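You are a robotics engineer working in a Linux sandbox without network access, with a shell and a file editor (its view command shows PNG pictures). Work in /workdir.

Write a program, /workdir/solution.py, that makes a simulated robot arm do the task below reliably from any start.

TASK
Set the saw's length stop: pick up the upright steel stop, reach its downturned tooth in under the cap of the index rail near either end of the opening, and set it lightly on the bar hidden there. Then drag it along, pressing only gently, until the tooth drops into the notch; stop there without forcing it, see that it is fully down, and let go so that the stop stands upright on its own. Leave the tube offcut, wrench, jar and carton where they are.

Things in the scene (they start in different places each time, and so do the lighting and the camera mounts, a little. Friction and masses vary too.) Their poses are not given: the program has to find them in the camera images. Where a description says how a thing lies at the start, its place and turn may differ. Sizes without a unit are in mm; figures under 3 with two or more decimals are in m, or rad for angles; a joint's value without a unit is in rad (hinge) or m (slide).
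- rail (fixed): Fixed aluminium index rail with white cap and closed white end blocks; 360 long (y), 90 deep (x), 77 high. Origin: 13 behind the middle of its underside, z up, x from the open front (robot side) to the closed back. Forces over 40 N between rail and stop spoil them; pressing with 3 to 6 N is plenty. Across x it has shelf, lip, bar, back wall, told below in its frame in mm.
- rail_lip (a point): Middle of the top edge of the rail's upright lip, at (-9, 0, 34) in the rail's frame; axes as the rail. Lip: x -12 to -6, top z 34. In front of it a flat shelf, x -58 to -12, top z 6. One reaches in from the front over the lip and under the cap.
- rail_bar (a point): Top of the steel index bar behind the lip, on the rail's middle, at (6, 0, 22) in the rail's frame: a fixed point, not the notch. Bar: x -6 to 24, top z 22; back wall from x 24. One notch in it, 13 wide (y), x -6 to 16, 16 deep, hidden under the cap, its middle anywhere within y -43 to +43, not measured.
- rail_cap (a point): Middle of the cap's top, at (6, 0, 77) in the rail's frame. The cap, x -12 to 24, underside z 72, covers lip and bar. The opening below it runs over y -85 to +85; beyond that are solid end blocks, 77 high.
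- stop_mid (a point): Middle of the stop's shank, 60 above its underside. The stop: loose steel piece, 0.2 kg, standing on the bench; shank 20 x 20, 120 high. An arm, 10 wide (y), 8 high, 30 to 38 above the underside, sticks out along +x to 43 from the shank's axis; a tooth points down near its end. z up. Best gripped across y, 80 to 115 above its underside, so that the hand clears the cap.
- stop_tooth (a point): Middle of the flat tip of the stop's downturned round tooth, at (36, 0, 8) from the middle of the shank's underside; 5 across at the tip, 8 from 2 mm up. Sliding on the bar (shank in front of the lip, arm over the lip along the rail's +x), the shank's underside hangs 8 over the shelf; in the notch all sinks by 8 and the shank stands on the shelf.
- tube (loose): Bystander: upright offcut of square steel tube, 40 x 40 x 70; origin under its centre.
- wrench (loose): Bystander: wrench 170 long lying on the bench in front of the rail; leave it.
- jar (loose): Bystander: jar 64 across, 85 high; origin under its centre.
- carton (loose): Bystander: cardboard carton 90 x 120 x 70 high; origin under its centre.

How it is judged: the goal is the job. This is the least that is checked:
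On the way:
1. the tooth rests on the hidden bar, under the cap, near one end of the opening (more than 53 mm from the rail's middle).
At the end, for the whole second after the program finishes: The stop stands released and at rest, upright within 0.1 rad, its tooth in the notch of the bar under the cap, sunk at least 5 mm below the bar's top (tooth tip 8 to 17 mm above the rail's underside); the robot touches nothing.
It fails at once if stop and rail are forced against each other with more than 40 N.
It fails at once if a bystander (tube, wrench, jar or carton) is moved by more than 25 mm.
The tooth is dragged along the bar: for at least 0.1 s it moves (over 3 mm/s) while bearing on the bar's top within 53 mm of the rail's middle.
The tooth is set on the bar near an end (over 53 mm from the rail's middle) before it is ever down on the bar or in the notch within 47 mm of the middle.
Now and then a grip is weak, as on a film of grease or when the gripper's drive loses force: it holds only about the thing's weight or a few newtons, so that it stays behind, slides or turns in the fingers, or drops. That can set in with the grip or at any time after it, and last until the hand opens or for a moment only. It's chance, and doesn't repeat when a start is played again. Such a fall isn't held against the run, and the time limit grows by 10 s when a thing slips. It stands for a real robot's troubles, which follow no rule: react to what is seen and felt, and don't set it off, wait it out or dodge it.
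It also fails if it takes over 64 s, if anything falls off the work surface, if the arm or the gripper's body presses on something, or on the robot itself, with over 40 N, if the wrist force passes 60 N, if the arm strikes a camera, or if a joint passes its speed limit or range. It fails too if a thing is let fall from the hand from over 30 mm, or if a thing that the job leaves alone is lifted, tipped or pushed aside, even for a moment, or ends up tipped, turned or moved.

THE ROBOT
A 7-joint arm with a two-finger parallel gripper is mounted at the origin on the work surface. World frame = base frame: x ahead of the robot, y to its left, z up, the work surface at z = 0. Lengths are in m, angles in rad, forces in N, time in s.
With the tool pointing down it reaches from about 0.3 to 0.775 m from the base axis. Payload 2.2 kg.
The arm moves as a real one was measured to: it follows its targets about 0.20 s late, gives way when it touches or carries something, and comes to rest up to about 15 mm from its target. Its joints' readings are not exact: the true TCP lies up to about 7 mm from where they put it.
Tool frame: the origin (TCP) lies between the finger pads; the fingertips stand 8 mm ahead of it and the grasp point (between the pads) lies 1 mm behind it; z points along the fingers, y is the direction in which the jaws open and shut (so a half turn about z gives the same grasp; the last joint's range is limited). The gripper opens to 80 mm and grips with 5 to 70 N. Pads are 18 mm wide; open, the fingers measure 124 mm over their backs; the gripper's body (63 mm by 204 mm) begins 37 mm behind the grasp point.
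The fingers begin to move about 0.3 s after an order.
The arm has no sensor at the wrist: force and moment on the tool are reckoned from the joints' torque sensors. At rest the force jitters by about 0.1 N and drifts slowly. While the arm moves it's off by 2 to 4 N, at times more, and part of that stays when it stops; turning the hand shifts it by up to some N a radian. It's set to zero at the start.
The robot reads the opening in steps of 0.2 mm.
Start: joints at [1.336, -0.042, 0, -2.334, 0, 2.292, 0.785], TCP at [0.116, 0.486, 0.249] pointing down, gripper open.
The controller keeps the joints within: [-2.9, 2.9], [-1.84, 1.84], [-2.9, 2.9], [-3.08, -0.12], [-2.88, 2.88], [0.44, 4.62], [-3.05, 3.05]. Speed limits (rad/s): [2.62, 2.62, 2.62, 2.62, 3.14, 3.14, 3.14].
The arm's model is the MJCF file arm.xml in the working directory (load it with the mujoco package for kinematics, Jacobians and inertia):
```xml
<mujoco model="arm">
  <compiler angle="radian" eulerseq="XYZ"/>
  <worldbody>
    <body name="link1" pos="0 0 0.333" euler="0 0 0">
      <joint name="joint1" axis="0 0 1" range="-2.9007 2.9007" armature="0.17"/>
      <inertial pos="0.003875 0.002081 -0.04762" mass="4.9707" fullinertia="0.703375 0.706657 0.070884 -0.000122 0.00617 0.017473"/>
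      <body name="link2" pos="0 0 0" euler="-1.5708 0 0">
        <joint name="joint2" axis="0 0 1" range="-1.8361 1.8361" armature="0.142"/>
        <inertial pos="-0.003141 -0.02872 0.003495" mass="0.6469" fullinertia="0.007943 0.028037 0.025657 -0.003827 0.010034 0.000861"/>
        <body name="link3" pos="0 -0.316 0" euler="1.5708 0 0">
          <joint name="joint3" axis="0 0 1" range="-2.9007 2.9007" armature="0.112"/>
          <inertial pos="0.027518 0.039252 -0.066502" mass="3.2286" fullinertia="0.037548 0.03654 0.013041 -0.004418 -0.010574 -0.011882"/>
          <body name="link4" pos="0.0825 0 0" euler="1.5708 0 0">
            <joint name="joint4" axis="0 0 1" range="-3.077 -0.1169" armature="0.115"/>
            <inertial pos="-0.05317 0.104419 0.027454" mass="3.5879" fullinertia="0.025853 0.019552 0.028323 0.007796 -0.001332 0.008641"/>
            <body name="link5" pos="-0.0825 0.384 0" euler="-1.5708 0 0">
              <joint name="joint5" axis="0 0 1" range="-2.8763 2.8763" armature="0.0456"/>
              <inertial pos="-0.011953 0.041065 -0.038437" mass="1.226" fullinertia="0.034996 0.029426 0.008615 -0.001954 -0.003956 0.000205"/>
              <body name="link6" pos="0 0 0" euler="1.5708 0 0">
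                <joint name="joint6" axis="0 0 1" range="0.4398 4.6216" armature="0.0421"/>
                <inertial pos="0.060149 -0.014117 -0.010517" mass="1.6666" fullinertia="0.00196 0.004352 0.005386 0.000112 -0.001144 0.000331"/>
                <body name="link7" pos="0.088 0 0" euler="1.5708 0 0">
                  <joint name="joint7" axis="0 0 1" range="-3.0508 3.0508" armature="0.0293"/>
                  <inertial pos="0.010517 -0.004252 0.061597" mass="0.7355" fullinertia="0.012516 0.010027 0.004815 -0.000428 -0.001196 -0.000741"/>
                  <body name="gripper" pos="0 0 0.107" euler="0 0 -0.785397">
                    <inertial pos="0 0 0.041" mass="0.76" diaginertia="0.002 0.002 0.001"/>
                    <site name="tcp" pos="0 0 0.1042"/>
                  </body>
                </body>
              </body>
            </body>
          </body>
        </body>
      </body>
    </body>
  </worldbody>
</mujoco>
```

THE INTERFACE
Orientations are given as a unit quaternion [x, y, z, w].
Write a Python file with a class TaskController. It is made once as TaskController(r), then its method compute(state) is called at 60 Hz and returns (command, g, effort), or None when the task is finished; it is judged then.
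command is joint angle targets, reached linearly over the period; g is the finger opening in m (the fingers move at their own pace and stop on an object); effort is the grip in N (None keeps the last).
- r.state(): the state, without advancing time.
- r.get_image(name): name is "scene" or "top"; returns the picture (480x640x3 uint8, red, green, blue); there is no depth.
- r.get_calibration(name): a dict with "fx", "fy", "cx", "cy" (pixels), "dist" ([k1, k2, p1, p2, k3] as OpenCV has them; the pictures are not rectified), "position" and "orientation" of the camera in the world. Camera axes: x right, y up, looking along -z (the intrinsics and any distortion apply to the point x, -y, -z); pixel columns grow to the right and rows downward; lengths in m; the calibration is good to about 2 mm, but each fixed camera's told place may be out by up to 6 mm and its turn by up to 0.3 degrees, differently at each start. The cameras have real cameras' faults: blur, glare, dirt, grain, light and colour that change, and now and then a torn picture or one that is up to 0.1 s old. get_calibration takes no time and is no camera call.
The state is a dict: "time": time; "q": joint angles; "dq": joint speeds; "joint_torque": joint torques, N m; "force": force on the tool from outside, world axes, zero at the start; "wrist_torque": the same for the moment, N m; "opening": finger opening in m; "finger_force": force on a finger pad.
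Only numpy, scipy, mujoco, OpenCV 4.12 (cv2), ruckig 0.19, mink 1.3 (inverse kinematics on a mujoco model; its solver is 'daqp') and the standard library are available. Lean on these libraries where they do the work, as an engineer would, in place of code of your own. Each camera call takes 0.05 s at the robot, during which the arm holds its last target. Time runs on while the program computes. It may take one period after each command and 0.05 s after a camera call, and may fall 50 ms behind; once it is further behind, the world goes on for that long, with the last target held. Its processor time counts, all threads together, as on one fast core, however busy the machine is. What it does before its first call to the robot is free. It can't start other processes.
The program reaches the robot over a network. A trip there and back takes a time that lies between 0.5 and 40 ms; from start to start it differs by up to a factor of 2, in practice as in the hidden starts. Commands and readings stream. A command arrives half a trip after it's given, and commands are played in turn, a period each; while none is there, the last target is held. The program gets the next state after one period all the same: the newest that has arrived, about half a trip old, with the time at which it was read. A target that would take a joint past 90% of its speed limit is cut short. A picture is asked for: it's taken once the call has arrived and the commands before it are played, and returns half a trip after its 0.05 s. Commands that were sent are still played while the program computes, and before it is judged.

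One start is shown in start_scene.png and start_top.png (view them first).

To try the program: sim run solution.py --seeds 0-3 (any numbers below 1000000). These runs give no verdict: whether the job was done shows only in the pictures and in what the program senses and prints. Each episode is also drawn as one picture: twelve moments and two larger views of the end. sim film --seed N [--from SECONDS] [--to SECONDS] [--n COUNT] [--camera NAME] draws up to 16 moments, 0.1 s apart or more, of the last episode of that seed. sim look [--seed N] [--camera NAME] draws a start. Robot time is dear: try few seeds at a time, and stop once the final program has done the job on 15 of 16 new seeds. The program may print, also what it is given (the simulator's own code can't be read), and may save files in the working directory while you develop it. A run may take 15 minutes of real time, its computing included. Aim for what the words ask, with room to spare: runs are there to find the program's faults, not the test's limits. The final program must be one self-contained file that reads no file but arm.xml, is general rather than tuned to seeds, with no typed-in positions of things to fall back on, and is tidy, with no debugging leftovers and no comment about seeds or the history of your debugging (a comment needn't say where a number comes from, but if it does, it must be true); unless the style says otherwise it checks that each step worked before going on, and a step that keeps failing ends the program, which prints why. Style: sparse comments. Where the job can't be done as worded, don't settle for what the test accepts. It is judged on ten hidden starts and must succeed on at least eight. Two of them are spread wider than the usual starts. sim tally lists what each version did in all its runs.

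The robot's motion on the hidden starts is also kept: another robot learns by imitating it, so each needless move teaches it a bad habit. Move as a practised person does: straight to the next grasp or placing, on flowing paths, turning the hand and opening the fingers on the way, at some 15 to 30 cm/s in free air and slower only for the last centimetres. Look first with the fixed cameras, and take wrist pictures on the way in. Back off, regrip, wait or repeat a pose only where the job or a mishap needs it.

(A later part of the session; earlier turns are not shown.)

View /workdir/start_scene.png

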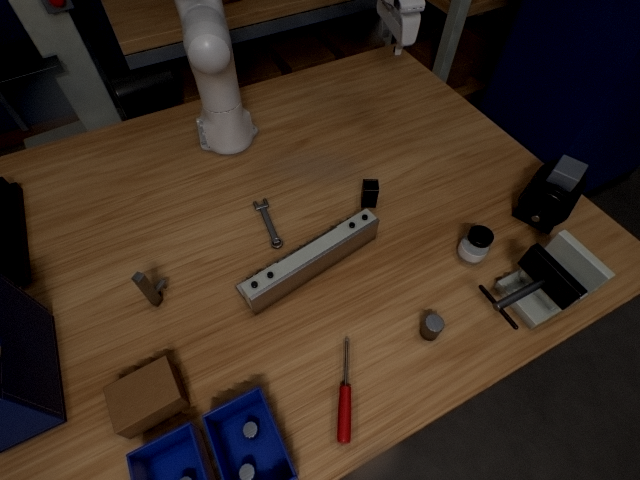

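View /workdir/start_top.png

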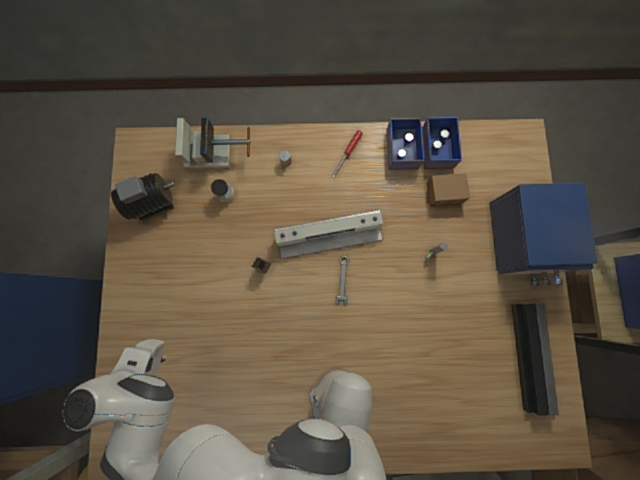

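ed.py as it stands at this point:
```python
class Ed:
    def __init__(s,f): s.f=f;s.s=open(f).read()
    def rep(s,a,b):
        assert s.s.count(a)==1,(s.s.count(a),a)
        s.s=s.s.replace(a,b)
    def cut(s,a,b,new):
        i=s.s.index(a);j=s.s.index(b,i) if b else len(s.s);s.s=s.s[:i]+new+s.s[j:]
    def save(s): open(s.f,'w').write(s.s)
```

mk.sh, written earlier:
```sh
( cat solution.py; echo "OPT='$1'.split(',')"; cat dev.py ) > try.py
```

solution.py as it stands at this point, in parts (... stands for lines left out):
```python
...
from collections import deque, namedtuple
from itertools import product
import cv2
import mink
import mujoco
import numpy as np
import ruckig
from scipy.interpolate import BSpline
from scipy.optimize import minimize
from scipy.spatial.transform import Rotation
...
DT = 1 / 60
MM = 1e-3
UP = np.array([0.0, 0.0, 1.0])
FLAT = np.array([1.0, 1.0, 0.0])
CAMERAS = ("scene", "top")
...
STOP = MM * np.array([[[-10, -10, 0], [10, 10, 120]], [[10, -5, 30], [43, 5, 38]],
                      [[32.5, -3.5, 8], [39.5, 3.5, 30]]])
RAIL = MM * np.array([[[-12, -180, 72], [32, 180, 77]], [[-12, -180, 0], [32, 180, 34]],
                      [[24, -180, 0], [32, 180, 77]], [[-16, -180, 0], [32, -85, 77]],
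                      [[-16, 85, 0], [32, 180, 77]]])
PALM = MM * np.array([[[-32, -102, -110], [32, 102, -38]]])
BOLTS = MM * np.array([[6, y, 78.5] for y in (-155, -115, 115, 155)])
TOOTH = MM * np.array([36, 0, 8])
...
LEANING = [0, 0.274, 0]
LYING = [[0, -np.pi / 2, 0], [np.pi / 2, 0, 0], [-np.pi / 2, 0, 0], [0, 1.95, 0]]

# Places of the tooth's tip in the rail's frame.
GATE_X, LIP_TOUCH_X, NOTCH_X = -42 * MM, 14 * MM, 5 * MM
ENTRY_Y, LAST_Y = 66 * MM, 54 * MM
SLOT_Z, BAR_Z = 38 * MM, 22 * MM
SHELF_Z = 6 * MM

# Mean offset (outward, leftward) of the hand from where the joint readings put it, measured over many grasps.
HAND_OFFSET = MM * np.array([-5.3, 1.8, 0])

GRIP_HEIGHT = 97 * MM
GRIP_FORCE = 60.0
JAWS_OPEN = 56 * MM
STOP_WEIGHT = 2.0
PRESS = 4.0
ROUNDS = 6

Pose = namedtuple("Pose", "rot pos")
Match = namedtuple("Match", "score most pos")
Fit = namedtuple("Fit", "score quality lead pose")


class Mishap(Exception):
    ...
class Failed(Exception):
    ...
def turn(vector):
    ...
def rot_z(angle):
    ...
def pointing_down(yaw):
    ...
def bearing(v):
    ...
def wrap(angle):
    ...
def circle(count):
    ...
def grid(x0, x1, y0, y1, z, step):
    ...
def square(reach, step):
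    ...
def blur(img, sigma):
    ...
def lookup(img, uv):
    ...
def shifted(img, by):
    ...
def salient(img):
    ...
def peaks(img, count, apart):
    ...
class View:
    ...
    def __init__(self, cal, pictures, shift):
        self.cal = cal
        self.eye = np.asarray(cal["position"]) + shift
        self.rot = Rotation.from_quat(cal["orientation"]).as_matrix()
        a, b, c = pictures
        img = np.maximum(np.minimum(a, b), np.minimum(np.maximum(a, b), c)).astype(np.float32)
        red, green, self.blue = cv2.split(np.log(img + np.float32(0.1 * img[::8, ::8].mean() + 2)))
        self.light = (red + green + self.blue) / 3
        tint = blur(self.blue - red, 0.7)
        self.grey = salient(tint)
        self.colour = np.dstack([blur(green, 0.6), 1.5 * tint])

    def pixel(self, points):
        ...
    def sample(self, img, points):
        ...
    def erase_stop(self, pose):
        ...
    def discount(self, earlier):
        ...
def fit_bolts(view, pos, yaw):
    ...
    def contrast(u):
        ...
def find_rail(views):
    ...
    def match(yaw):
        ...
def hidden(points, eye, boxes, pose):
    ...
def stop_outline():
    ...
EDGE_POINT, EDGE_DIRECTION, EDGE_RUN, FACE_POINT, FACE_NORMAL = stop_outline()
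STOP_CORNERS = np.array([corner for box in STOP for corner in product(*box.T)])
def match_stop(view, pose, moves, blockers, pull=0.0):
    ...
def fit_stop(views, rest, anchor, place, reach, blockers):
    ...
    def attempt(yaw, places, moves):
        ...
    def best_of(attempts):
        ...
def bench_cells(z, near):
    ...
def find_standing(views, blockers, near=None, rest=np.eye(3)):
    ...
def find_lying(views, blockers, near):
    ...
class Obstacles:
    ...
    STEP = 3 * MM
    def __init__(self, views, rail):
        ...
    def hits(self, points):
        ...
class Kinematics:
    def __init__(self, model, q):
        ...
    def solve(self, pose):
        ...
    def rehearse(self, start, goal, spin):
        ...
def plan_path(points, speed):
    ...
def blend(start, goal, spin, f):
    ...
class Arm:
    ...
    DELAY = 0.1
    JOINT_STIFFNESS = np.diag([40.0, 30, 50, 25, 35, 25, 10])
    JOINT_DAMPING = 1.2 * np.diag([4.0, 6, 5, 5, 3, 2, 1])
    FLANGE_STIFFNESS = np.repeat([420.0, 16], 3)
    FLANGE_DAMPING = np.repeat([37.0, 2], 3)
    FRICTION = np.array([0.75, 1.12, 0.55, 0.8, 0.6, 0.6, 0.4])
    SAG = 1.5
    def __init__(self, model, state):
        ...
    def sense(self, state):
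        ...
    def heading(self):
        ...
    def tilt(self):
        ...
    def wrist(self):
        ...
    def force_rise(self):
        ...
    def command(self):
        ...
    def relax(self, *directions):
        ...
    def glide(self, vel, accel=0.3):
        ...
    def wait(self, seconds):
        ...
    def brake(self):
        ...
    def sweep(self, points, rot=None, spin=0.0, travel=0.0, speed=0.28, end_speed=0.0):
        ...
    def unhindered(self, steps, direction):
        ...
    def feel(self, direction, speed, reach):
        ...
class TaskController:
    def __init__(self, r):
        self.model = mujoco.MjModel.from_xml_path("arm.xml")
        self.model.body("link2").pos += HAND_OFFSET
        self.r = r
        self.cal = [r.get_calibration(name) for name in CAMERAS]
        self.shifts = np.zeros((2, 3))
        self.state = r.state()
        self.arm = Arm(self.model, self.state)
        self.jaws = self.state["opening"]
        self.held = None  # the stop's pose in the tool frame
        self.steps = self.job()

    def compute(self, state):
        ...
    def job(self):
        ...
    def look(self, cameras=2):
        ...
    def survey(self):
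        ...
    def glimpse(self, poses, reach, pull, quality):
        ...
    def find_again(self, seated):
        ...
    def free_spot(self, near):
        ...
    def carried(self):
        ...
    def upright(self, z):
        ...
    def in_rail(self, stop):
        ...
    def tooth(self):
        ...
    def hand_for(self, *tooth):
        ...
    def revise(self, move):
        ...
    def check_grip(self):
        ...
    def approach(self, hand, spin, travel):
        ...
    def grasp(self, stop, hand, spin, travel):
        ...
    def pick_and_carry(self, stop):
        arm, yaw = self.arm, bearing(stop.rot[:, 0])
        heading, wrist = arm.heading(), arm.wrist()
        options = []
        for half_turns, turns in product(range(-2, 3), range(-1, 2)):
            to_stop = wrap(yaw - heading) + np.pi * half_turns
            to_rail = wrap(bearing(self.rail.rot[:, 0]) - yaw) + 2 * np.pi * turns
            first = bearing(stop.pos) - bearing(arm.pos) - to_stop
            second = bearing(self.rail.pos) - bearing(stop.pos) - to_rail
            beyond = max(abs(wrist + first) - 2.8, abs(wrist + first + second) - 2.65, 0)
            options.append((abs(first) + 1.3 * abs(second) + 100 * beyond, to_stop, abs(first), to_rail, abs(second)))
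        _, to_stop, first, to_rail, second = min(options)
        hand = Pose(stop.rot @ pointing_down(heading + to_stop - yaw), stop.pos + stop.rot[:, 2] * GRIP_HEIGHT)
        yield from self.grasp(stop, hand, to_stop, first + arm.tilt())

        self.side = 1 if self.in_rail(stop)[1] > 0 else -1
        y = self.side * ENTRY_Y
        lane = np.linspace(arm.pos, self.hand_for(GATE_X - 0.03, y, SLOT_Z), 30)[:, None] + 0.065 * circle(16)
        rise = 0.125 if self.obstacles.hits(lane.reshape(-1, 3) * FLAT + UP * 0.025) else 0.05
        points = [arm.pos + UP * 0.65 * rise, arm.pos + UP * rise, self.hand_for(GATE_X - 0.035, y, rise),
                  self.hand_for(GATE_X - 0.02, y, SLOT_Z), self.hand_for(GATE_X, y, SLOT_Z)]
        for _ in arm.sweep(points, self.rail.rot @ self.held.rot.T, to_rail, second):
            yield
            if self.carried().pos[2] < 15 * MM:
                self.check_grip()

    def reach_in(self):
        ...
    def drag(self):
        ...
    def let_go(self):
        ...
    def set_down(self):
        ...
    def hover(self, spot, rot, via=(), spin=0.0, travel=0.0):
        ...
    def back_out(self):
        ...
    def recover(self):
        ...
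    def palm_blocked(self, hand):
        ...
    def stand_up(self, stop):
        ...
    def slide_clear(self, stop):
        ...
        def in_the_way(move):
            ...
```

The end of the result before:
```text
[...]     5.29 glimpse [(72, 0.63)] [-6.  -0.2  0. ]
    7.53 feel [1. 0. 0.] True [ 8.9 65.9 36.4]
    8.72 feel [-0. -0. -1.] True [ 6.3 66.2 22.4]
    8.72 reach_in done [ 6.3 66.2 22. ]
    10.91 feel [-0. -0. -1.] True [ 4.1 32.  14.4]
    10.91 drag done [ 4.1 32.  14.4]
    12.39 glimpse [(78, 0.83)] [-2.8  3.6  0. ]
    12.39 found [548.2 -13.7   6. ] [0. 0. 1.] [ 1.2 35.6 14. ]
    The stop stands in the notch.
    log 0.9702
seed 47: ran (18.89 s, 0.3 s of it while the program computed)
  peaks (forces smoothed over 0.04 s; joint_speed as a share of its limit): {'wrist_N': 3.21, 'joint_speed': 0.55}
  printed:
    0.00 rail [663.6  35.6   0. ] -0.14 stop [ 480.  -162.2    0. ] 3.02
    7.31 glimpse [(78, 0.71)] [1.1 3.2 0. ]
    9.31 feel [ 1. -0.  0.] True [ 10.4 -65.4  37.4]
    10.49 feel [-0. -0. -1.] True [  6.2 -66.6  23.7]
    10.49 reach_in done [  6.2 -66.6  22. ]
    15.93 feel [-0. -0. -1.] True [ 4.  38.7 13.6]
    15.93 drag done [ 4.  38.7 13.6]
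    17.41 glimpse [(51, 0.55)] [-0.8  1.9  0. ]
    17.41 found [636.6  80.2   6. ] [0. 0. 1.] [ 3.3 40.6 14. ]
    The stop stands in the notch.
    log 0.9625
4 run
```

```bash
cd /workdir && sh mk.sh 'grease,drag:0.6:99:0:5' && sim run try.py --seeds 48 | grep -v -e done -e found; sh mk.sh 'carry:0.7:0.4:40:60' && sim run try.py --seeds 49-50 | grep -v -e done -e found
```

```text
seed 48: ran (39.93 s, 0.39 s of it while the program computed)
  peaks (forces smoothed over 0.04 s; joint_speed as a share of its limit): {'wrist_N': 3.75, 'joint_speed': 0.39}
  printed:
    0.00 rail [538.6 -34.6   0. ] 0.07 stop [477.7 314.3   0. ] -0.99
    5.94 glimpse [(70, 0.61)] [-7.8 -4.5  0. ]
    8.16 feel [1. 0. 0.] True [11.2 65.5 37.5]
    9.34 feel [-0. -0. -1.] True [ 5.9 66.8 21.6]
    10.41 feel [-0. -0. -1.] True [ 5.3 51.3 18.6]
    10.4 s: the stop sank in the fingers, not into the notch.
    14.06 feel [-0. -0. -1.] True [-78.6  74.2  11.7]
    15.56 glimpse [(65, 0.38), (102, 0.68)] [ 7.5 -0.   0. ]
    19.09 glimpse [(77, 0.65)] [ 1.5 -7.1  0. ]
    21.61 feel [1. 0. 0.] False [20.1 65.8 37.8]
    22.24 feel [-0. -0. -1.] True [ 6.  66.6 28.6]
    22.2 s: the tooth came down too early.
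    26.24 feel [-0. -0. -1.] True [-80.4  69.6   3.5]
    27.71 glimpse [(66, 0.38), (100, 0.67)] [-7.2 -2.   0. ]
    30.74 glimpse [(74, 0.63)] [-1.9 -5.9  0. ]
    32.92 feel [1. 0. 0.] True [12.5 66.7 37.5]
    33.97 feel [-0. -0. -1.] True [ 6.2 66.1 24.4]
    36.88 feel [-0. -0. -1.] True [ 3.6  9.9 14.2]
    38.37 glimpse [(52, 0.6)] [3.2 2.3 0. ]
    The stop stands in the notch.
    log 1.0038
seed 48 drawn, picture: /workdir/pics/film_109_48.png
1 run
seed 49: ran (39.23 s, 1.27 s of it while the program computed)
  peaks (forces smoothed over 0.04 s; joint_speed as a share of its limit): {'wrist_N': 8.74, 'joint_speed': 0.55}
  printed:
    0.00 rail [594.5 127.4   0. ] 0.04 stop [393.8 352.5   0. ] -1.17
    4.8 s: the stop slipped out of the fingers.
    6.34 glimpse [(1, 0.01), (0, 0.0)] [-24.5 -10.9   0. ]
    14.36 feel [-0. -0. -1.] True 
    15.96 glimpse [(207, 0.73)] [ 4.5 -0.2  0. ]
    23.39 feel [-0. -0. -1.] True [-101.7   17.1   13.4]
    25.01 glimpse [(74, 0.43), (33, 0.21)] [-1.4 -8.9  0. ]
    29.76 glimpse [(55, 0.47)] [-0.  -0.5  0. ]
    31.98 feel [1. 0. 0.] True [14.5 65.4 37.7]
    33.11 feel [-0. -0. -1.] True [ 6.4 65.4 22.9]
    36.21 feel [-0. -0. -1.] True [ 4.7 11.  13.9]
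    37.69 glimpse [(33, 0.38)] [ 3.  -0.6  0. ]
    The stop stands in the notch.
    log 0.9699
seed 50: ran (37.48 s, 1.27 s of it while the program computed)
  peaks (forces smoothed over 0.04 s; joint_speed as a share of its limit): {'wrist_N': 5.97, 'joint_speed': 0.55}
  printed:
    0.00 rail [614.2 102.4   0. ] 0.17 stop [ 383.8 -254.7    0. ] 2.34
    6.5 s: the stop slipped out of the fingers.
    8.04 glimpse [(34, 0.19), (25, 0.14)] [-25.  -12.4   0. ]
    21.67 feel [-0. -0. -1.] True [-294.1 -132.4    4.4]
    23.27 glimpse [(89, 0.59), (63, 0.39)] [ 5.  -6.4  0. ]
    28.67 glimpse [(86, 0.79)] [-7.  -2.3  0. ]
    30.87 feel [1. 0. 0.] True [ 11.6 -65.8  37.6]
    31.90 feel [-0. -0. -1.] True [  6.2 -66.1  24. ]
    34.43 feel [-0. -0. -1.] True [  4.2 -21.7  13.3]
    35.92 glimpse [(53, 0.66)] [-0.7 -1.4  0. ]
    The stop stands in the notch.
    log 0.9744
seed 49 drawn, picture: /workdir/pics/film_111_49.png
seed 50 drawn, picture: /workdir/pics/film_111_50.png
2 run
```

```bash
cd /workdir && sim film --seed 48 --from 13 --to 24 --n 16 --camera scene
```

```bash
cd /workdir && cat gl.py; python3 gl.py 1.0038
```

```text
picture: /workdir/pics/part_2_48.png
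```

```text
import sys,pickle,glob,os
from solution import *
rows=[]
for k in sys.argv[1:]:
  D=pickle.load(open('logs/r_%s.pkl'%k,'rb'));rail=Pose(*D['rail'])
  for n,pose,(sc,pos),tcp,op in D['looks']:
    ims=[p[2] for p in D['pics'][n-3:n]];v=View(D['cal']['scene'],ims,D['shifts'][0]);im=np.median(ims,0);rot=pose[0]
    c=v.pixel(pos+[0,0,.075]).round().astype(int);h=40;cr=cv2.getRectSubPix(im.astype(np.uint8),(80,80),(c[0]-.5,c[1]-.5))[...,::-1].astype(np.float32);cr=cv2.resize((cr*220/np.percentile(cr,97)).clip(0,255).astype(np.uint8),(300,300),interpolation=cv2.INTER_CUBIC)
    Q=EDGE_POINT@rot.T+pos;ok=~hidden(Q,v.eye,STOP,Pose(rot,pos))&~hidden(Q,v.eye,RAIL,rail)&~hidden(Q,v.eye,PALM,Pose(tcp[0],tcp[1]+pos-pose[1]))
    for u in (v.pixel(Q[ok])-c+h+.5)*3.75: cv2.circle(cr,(int(u[0]),int(u[1])),0,(0,255,0))
    cv2.putText(cr,'%s %.1f s=%d'%(k,D['pics'][n-1][0],sc),(2,14),0,.5,(0,255,255));rows.append(cr)
while len(rows)%6: rows.append(rows[0]*0)
cv2.imwrite('s.png',np.vstack([np.hstack(rows[i:i+6]) for i in range(0,len(rows),6)]))
```

View /workdir/pics/part_2_48.png

View /workdir/s.png

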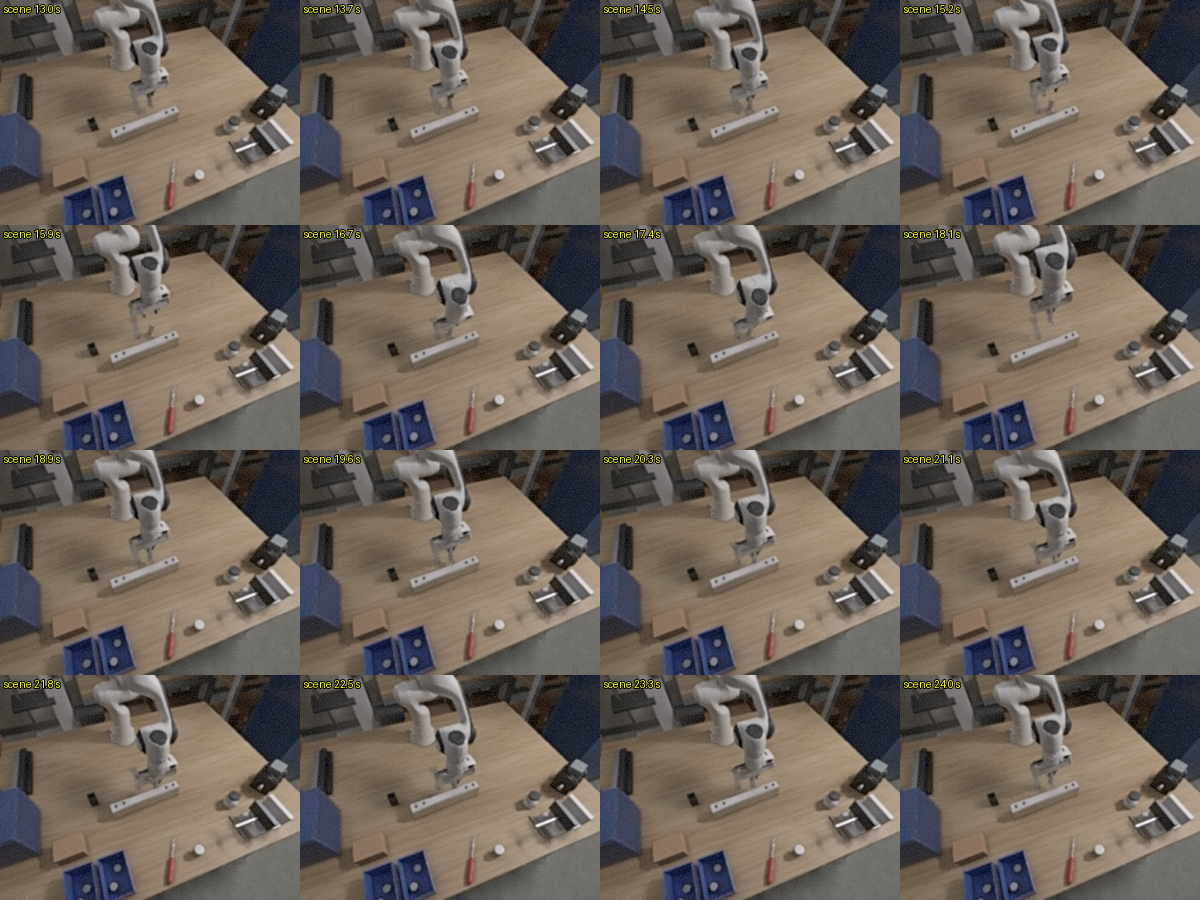

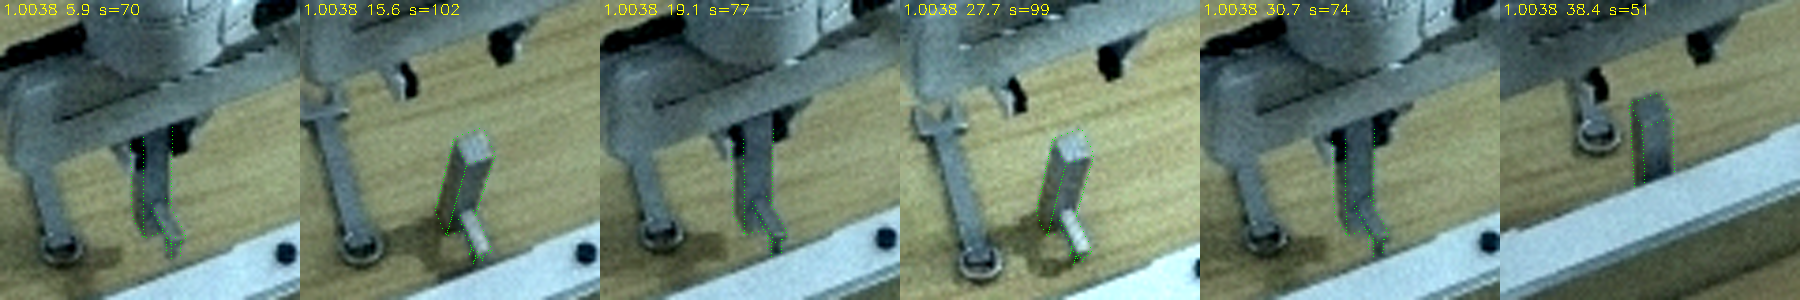

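```bash
cd /workdir && cat pl.py; python3 pl.py 1.0038 16.5 24; python3 - <<'EOF'
import pickle,numpy as np
D=pickle.load(open('/workdir/logs/r_1.0038.pkl','rb'));R=D['rail'][0]
np.set_printoptions(precision=1,suppress=True,linewidth=200)
for l in D['log'][::6]:
    if 16.6<l['time']<17.6 or 20.5<l['time']<22.6: print('%.2f'%l['time'],l['tooth']*1e3,l['lag']@R*1e3,l['force']@R,round(l['opening']*1e3,1),round(l['finger_force']),l['tcp'][2].round(4))
EOF
```

```text
import sys,pickle,numpy as np
from plot import *
D=pickle.load(open('logs/r_%s.pkl'%sys.argv[1],'rb'));L=D['log']
if len(sys.argv)>2: L=[l for l in L if float(sys.argv[2])<l['time']<float(sys.argv[3])]
g=lambda k:np.array([l[k] for l in L]);t=g('time');T=g('tooth')*1e3
plot(t,[('speed',np.stack([np.linalg.norm(np.gradient(g('tcp'),t,axis=0),axis=1),g('tcp')[:,2]],1)),('lag',g('lag')*1e3,(-6,6)),('tooth x,z',T[:,[0,2]],(-20,50)),('tooth y',T[:,1],(-80,80)),('F',g('force')),('cmd-q',g('cmd')-g('q'),(-.08,.08)),('trim',g('trim')),('open,ff',np.stack([g('opening')*1e3,g('finger_force')],1))],marks=D['notes'],H=215)
16.64 [0. 0. 0.] [0.2 0.  0.8] [-2.2  1.8  1.2] 55.9 0 0.1078
16.74 [0. 0. 0.] [ 0.8 -0.1  1.7] [-3.   0.4  0.3] 55.3 0 0.0986
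16.84 [0. 0. 0.] [ 0.7 -0.1  1.6] [-1.1  0.3  1.5] 47.5 0 0.0953
16.94 [0. 0. 0.] [ 0.5 -0.1  1.2] [-1.4 -0.1  2. ] 37.8 0 0.0951
17.04 [0. 0. 0.] [ 0.5 -0.1  1.2] [-1.3  0.2  2.2] 27.9 0 0.0951
17.14 [-70.9  74.3   0.9] [ 0.5 -0.1  1.2] [-1.2  0.3  1.6] 19.7 60 0.0951
17.24 [-70.8  74.3   1. ] [ 0.4 -0.1  1.2] [-1.4  1.7  0.9] 19.7 60 0.0952
17.34 [-69.9  74.2   2.5] [-0.2 -0.1  0.7] [-1.3  1.7 -1.9] 19.7 60 0.0967
17.44 [-68.2  74.2   7.3] [-1.2 -0.1  0.3] [-1.5  0.5 -6.2] 19.8 60 0.1014
17.54 [-67.1  74.2  17. ] [-1.4 -0.   0.2] [-2.9  1.4 -6.8] 19.8 60 0.111
20.52 [ 1.5 65.9 37.8] [-0.1  0.2  0.2] [-3.7  1.3 -2.4] 19.8 60 0.1256
20.62 [ 3.2 65.9 37.8] [0.  0.2 0.2] [-4.9  0.1 -1.4] 19.8 60 0.1256
20.73 [ 5.  65.8 37.8] [-0.   0.2  0.1] [-4.8  0.6 -2.6] 19.8 60 0.1257
20.82 [ 6.9 65.8 38. ] [-0.1  0.2  0. ] [-3.5  1.1 -3.8] 19.8 60 0.1258
20.93 [ 8.8 65.8 38. ] [-0.1  0.2  0. ] [-2.6 -1.  -4. ] 19.8 60 0.1258
21.02 [10.6 65.8 38. ] [-0.1  0.2  0. ] [-3.9  0.9 -2.9] 19.8 60 0.1258
21.12 [12.4 65.8 37.9] [-0.1  0.2  0.1] [-5.1  1.8 -2.2] 19.8 60 0.1258
21.23 [14.1 65.8 37.9] [-0.1  0.2  0.1] [-4.1  1.2 -1.3] 19.8 60 0.1257
21.32 [15.3 65.8 37.7] [0.4 0.2 0.3] [-5.   1.7 -1.3] 19.8 60 0.1256
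21.43 [16.7 65.8 37.6] [0.8 0.2 0.3] [-4.4  3.1 -0.7] 19.8 60 0.1255
21.52 [18.5 65.8 37.7] [0.8 0.2 0.2] [-3.2  2.1 -2.5] 19.8 60 0.1256
21.62 [14.3 68.5 37.9] [-0.3  0.2  0.1] [-4.4  2.3 -3.7] 19.8 60 0.1257
21.73 [16.  68.6 38. ] [-1.9  0.2 -0.1] [-4.1  2.4 -2.3] 19.7 60 0.1259
21.82 [15.1 68.5 37.7] [-1.9  0.   0. ] [-2.2  1.5 -1.7] 19.7 60 0.1255
21.93 [11.6 68.  36.3] [-1.6 -0.5  0.2] [-1.7  2.7 -1.1] 19.7 60 0.1241
22.02 [ 7.5 67.2 32.9] [-1.  -0.8  0.3] [-2.6  2.6  0. ] 19.7 60 0.1207
22.12 [ 5.6 66.7 28.9] [-0.5 -0.7  0.3] [-3.2  1.2  3.7] 19.7 60 0.1168
22.23 [ 5.9 66.6 28.6] [-0.8 -0.7 -1.3] [-1.9  1.4  0.6] 19.7 60 0.1163
22.32 [ 6.1 66.6 21.9] [-0.9 -0.7 -2.3] [-2.3  1.1  1.8] 19.7 60 0.1162
22.43 [ 6.1 66.6 22. ] [-0.9 -0.6 -2. ] [-1.6  1.6  0. ] 19.7 60 0.1163
22.52 [ 5.6 66.6 23. ] [-0.4 -0.6 -0.3] [-1.5  1.5 -1. ] 19.7 60 0.1174
```

```bash
cd /workdir && python3 - <<'EOF'
import pickle,glob,numpy as np
S=set()
for f in glob.glob('logs/r_*.pkl'):
    D=pickle.load(open(f,'rb'))
    for n,c in D['cal'].items(): S.add((n,tuple(np.round(c['dist'],4)),round(c['fx'])))
print(len(glob.glob('logs/r_*.pkl')),S)
EOF
python3 -m pyflakes solution.py; echo rc $?
```

```text
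35 {('top', (np.float64(0.0), np.float64(0.0), np.float64(0.0), np.float64(0.0), np.float64(0.0)), 348), ('scene', (np.float64(0.0), np.float64(0.0), np.float64(0.0), np.float64(0.0), np.float64(0.0)), 382)}
rc 0
```

```bash
cd /workdir && cat > e10.py <<'EOF'
from ed import Ed
e=Ed('solution.py')
e.rep('''        red, green, self.blue =''','''        if np.any(cal["dist"]):
            lens = np.array([[cal["fx"], 0, cal["cx"]], [0, cal["fy"], cal["cy"]], [0, 0, 1]])
            img = cv2.undistort(img, lens, np.array(cal["dist"], float))
        red, green, self.blue =''')
e.rep('beyond = max(abs(wrist + first) - 2.8, abs(wrist + first + second) - 2.65, 0)','beyond = max(abs(wrist + first), abs(wrist + first + second), WRIST_RANGE) - WRIST_RANGE')
e.rep('PRESS = 4.0\n','PRESS = 4.0\nWRIST_RANGE = 2.8\n')
e.rep('measured over many grasps.','estimated from many runs.')
e.rep('''        self.steps = self.job()
''','''        self.expected = None  # where the stop should be found once it is let go
        self.rail = self.surroundings = self.obstacles = self.side = None
        self.steps = self.job()
''')
e.save()
EOF
python3 e10.py; awk 'length>120{print FILENAME": "FNR}' solution.py; python3 -m pyflakes solution.py; python3 - <<'EOF'
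import pickle,numpy as np
from solution import *
D=pickle.load(open('logs/r_1.0038.pkl','rb'))
for d in (0,1e-4):
    vs=[View(dict(D['cal'][n],dist=[d,0,0,0,0]),[p[2] for p in D['pics'][:6] if p[1]==n],np.zeros(3)) for n in CAMERAS]
    print(find_rail(vs)[0].pos)
EOF
sim run solution.py --seeds 100-107
```

```text
[ 0.53863752 -0.03464818  0.        ]
[ 0.53863752 -0.03464818  0.        ]
seed 100: ran (17.92 s, 0.26 s of it while the program computed)
  peaks (forces smoothed over 0.04 s; joint_speed as a share of its limit): {'wrist_N': 3.7, 'joint_speed': 0.53}
  printed:
    The stop stands in the notch.
seed 101: ran (15.31 s, 0.33 s of it while the program computed)
  peaks (forces smoothed over 0.04 s; joint_speed as a share of its limit): {'wrist_N': 4.21, 'joint_speed': 0.52}
  printed:
    The stop stands in the notch.
seed 102: ran (17.48 s, 0.29 s of it while the program computed)
  peaks (forces smoothed over 0.04 s; joint_speed as a share of its limit): {'wrist_N': 4.06, 'joint_speed': 0.28}
  printed:
    The stop stands in the notch.
seed 103: ran (17.27 s, 0.29 s of it while the program computed)
  peaks (forces smoothed over 0.04 s; joint_speed as a share of its limit): {'wrist_N': 2.9, 'joint_speed': 0.53}
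  printed:
    The stop stands in the notch.
seed 104: ran (16.22 s, 0.28 s of it while the program computed)
  peaks (forces smoothed over 0.04 s; joint_speed as a share of its limit): {'wrist_N': 2.94, 'joint_speed': 0.21}
  printed:
    The stop stands in the notch.
seed 105: ran (15.87 s, 0.23 s of it while the program computed)
  peaks (forces smoothed over 0.04 s; joint_speed as a share of its limit): {'wrist_N': 4.3, 'joint_speed': 0.55}
  printed:
    The stop stands in the notch.
seed 106: ran (18.4 s, 0.24 s of it while the program computed)
  peaks (forces smoothed over 0.04 s; joint_speed as a share of its limit): {'wrist_N': 2.61, 'joint_speed': 0.56}
  printed:
    The stop stands in the notch.
seed 107: ran (16.14 s, 0.25 s of it while the program computed)
  peaks (forces smoothed over 0.04 s; joint_speed as a share of its limit): {'wrist_N': 3.48, 'joint_speed': 0.54}
  printed:
    The stop stands in the notch.
seed 100 drawn, picture: /workdir/pics/film_119_100.png
seed 101 drawn, picture: /workdir/pics/film_119_101.png
seed 102 drawn, picture: /workdir/pics/film_119_102.png
seed 103 drawn, picture: /workdir/pics/film_119_103.png
seed 104 drawn, picture: /workdir/pics/film_119_104.png
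seed 105 drawn, picture: /workdir/pics/film_119_105.png
seed 106 drawn, picture: /workdir/pics/film_119_106.png
seed 107 drawn, picture: /workdir/pics/film_119_107.png
8 run
```

```bash
cd /workdir && sim run solution.py --seeds 108-115 | grep -v drawn; sim tally | tail -8
```

View /workdir/pics/film_119_100.png

```text
seed 108: ran (16.51 s, 0.29 s of it while the program computed)
  peaks (forces smoothed over 0.04 s; joint_speed as a share of its limit): {'wrist_N': 3.23, 'joint_speed': 0.54}
  printed:
    The stop stands in the notch.
seed 109: ran (18.82 s, 0.28 s of it while the program computed)
  peaks (forces smoothed over 0.04 s; joint_speed as a share of its limit): {'wrist_N': 3.15, 'joint_speed': 0.55}
  printed:
    The stop stands in the notch.
seed 110: ran (16.23 s, 0.26 s of it while the program computed)
  peaks (forces smoothed over 0.04 s; joint_speed as a share of its limit): {'wrist_N': 3.11, 'joint_speed': 0.56}
  printed:
    The stop stands in the notch.
seed 111: ran (18.82 s, 0.32 s of it while the program computed)
  peaks (forces smoothed over 0.04 s; joint_speed as a share of its limit): {'wrist_N': 3.94, 'joint_speed': 0.47}
  printed:
    The stop stands in the notch.
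seed 112: ran (17.19 s, 0.26 s of it while the program computed)
  peaks (forces smoothed over 0.04 s; joint_speed as a share of its limit): {'wrist_N': 2.9, 'joint_speed': 0.55}
  printed:
    The stop stands in the notch.
seed 113: ran (16.83 s, 0.22 s of it while the program computed)
  peaks (forces smoothed over 0.04 s; joint_speed as a share of its limit): {'wrist_N': 3.58, 'joint_speed': 0.39}
  printed:
    The stop stands in the notch.
seed 114: ran (21.25 s, 0.27 s of it while the program computed)
  peaks (forces smoothed over 0.04 s; joint_speed as a share of its limit): {'wrist_N': 4.83, 'joint_speed': 0.31}
  printed:
    5.1 s: the grip has gone weak.
    The stop stands in the notch.
seed 115: ran (18.37 s, 0.3 s of it while the program computed)
  peaks (forces smoothed over 0.04 s; joint_speed as a share of its limit): {'wrist_N': 2.96, 'joint_speed': 0.54}
  printed:
    The stop stands in the notch.
8 run
version 19, try.py: 1 runs, on seeds 25; peak wrist force 4 N, highest fall 14 mm, largest shift of a thing to be left alone 0 mm
version 20, try.py: 1 runs, on seeds 26; peak wrist force 4 N, highest fall 8 mm, largest shift of a thing to be left alone 3 mm
version 21, try.py: 1 runs, on seeds 27; peak wrist force 4 N, highest fall 18 mm, largest shift of a thing to be left alone 0 mm
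version 22, try.py: 16 runs, on seeds 28-43; peak wrist force 5 N, highest fall 0 mm, largest shift of a thing to be left alone 0 mm
version 23, try.py: 4 runs, on seeds 44-47; peak wrist force 5 N, highest fall 0 mm, largest shift of a thing to be left alone 0 mm
version 24, try.py: 1 runs, on seeds 48; peak wrist force 4 N, highest fall 0 mm, largest shift of a thing to be left alone 0 mm
version 25, try.py: 2 runs, on seeds 49-50; peak wrist force 9 N, highest fall 33 mm, largest shift of a thing to be left alone 0 mm
version 26, solution.py as it stands: 16 runs, on seeds 100-115; peak wrist force 5 N, highest fall 0 mm, largest shift of a thing to be left alone 0 mm
```

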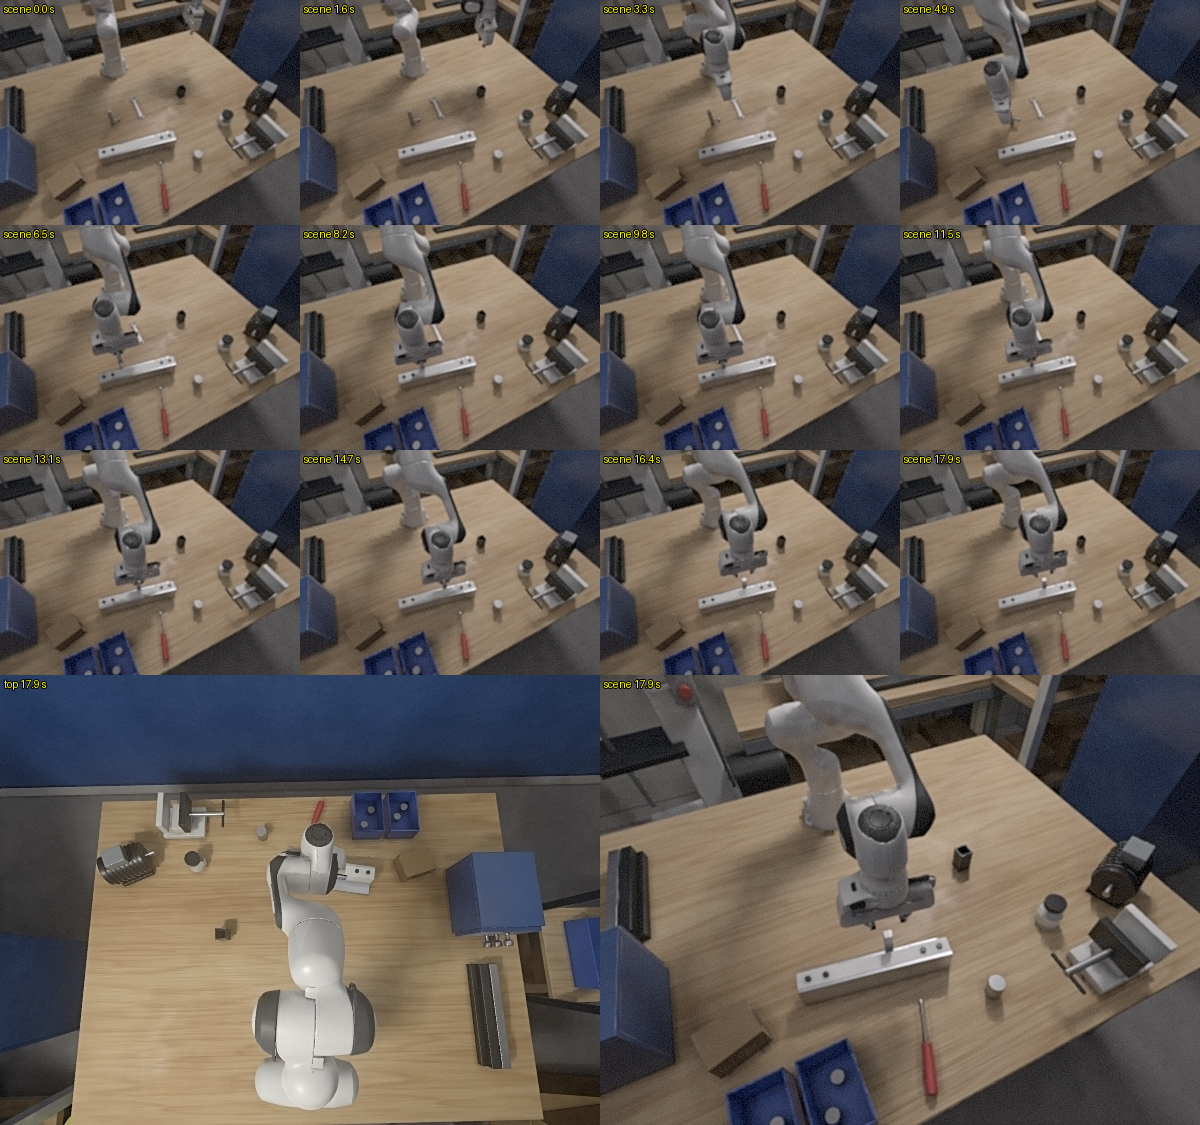

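```bash
cd /workdir && python3 - <<'EOF'
import cv2,glob,numpy as np
T=[]
for s in range(100,116):
    im=cv2.imread(sorted(glob.glob('pics/film_*_%d.png'%s))[-1])[675:,600:]
    c=im[170:370,170:430].astype(np.float32);c=cv2.resize((c*225/np.percentile(c,98)).clip(0,255).astype(np.uint8),None,fx=1.6,fy=1.6,interpolation=cv2.INTER_CUBIC)
    cv2.putText(c,str(s),(3,18),0,.7,(0,255,255),2);T.append(c)
cv2.imwrite('s.png',np.vstack([np.hstack(T[i:i+4]) for i in range(0,16,4)]))
EOF
sim tally | head -3; grep -n "#" solution.py; wc -l solution.py
```

View /workdir/s.png

```text
versions 1-14: 80 runs
version 15, try.py: 2 runs, on seeds 20-21; peak wrist force 4 N, highest fall 0 mm, largest shift of a thing to be left alone 0 mm
version 16, try.py: 1 runs, on seeds 22; peak wrist force 5 N, highest fall 1 mm, largest shift of a thing to be left alone 0 mm
22:# Shapes are boxes (lower and upper corner) in the frames of the stop, the rail and the tool.
32:# Rotation vectors of the ways in which a toppled stop can rest.
36:# Places of the tooth's tip in the rail's frame.
42:# Mean offset (outward, leftward) of the hand from where the joint readings put it, estimated from many runs.
101:# ---------------------------------------------------------------- seeing
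309:    for view, spare in zip(views, (1, 3)):  # from above, the stop's arm may adjoin the patch
322:    for view, floor in zip(views, (0.05, 0.0)):  # the rail may hide it from the scene camera
352:# ---------------------------------------------------------------- moving
406:    # Fitted to recorded motion of the arm.
458:        # While floating, height is left to the contact: it gets neither feed-forward nor correction.
467:        error = error - dq * (error @ dq) / (dq @ dq + 0.15 ** 2)  # at speed, being a little late does no harm
543:# ---------------------------------------------------------------- the job
555:        self.held = None  # the stop's pose in the tool frame
556:        self.expected = None  # where the stop should be found once it is let go
604:    # -- looking
616:                for i, place in enumerate(places):  # make the cameras agree on the rail
677:    # -- where the held stop is
702:    # -- steps
780:        # A picture errs along its line of sight.
817:            # The stop may have moved in the fingers; if the tooth is in the notch, the notch's wall will tell.
845:        self.revise(UP * max(BAR_Z - self.tooth()[2], 0))  # a stop that seems to be lower has given way
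872:    # -- a fallen stop
938 solution.py
```

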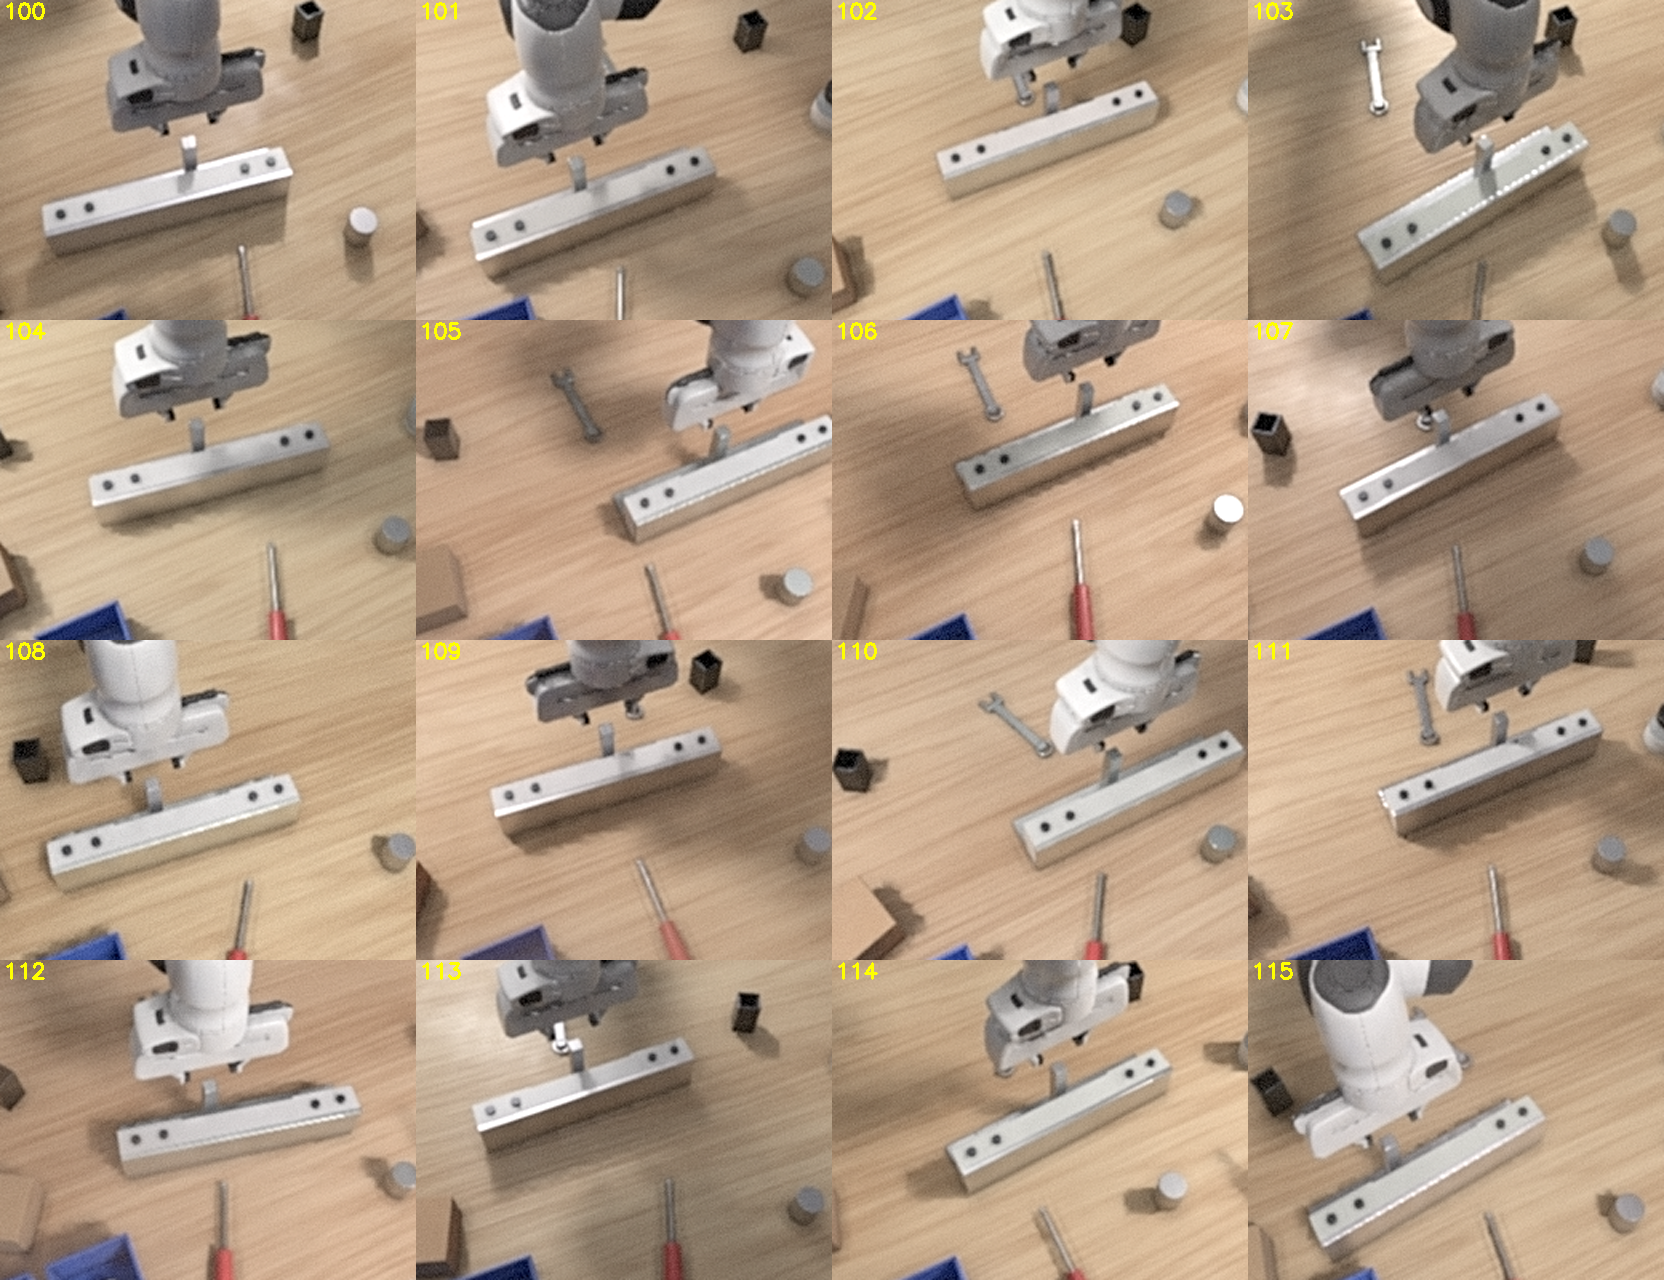

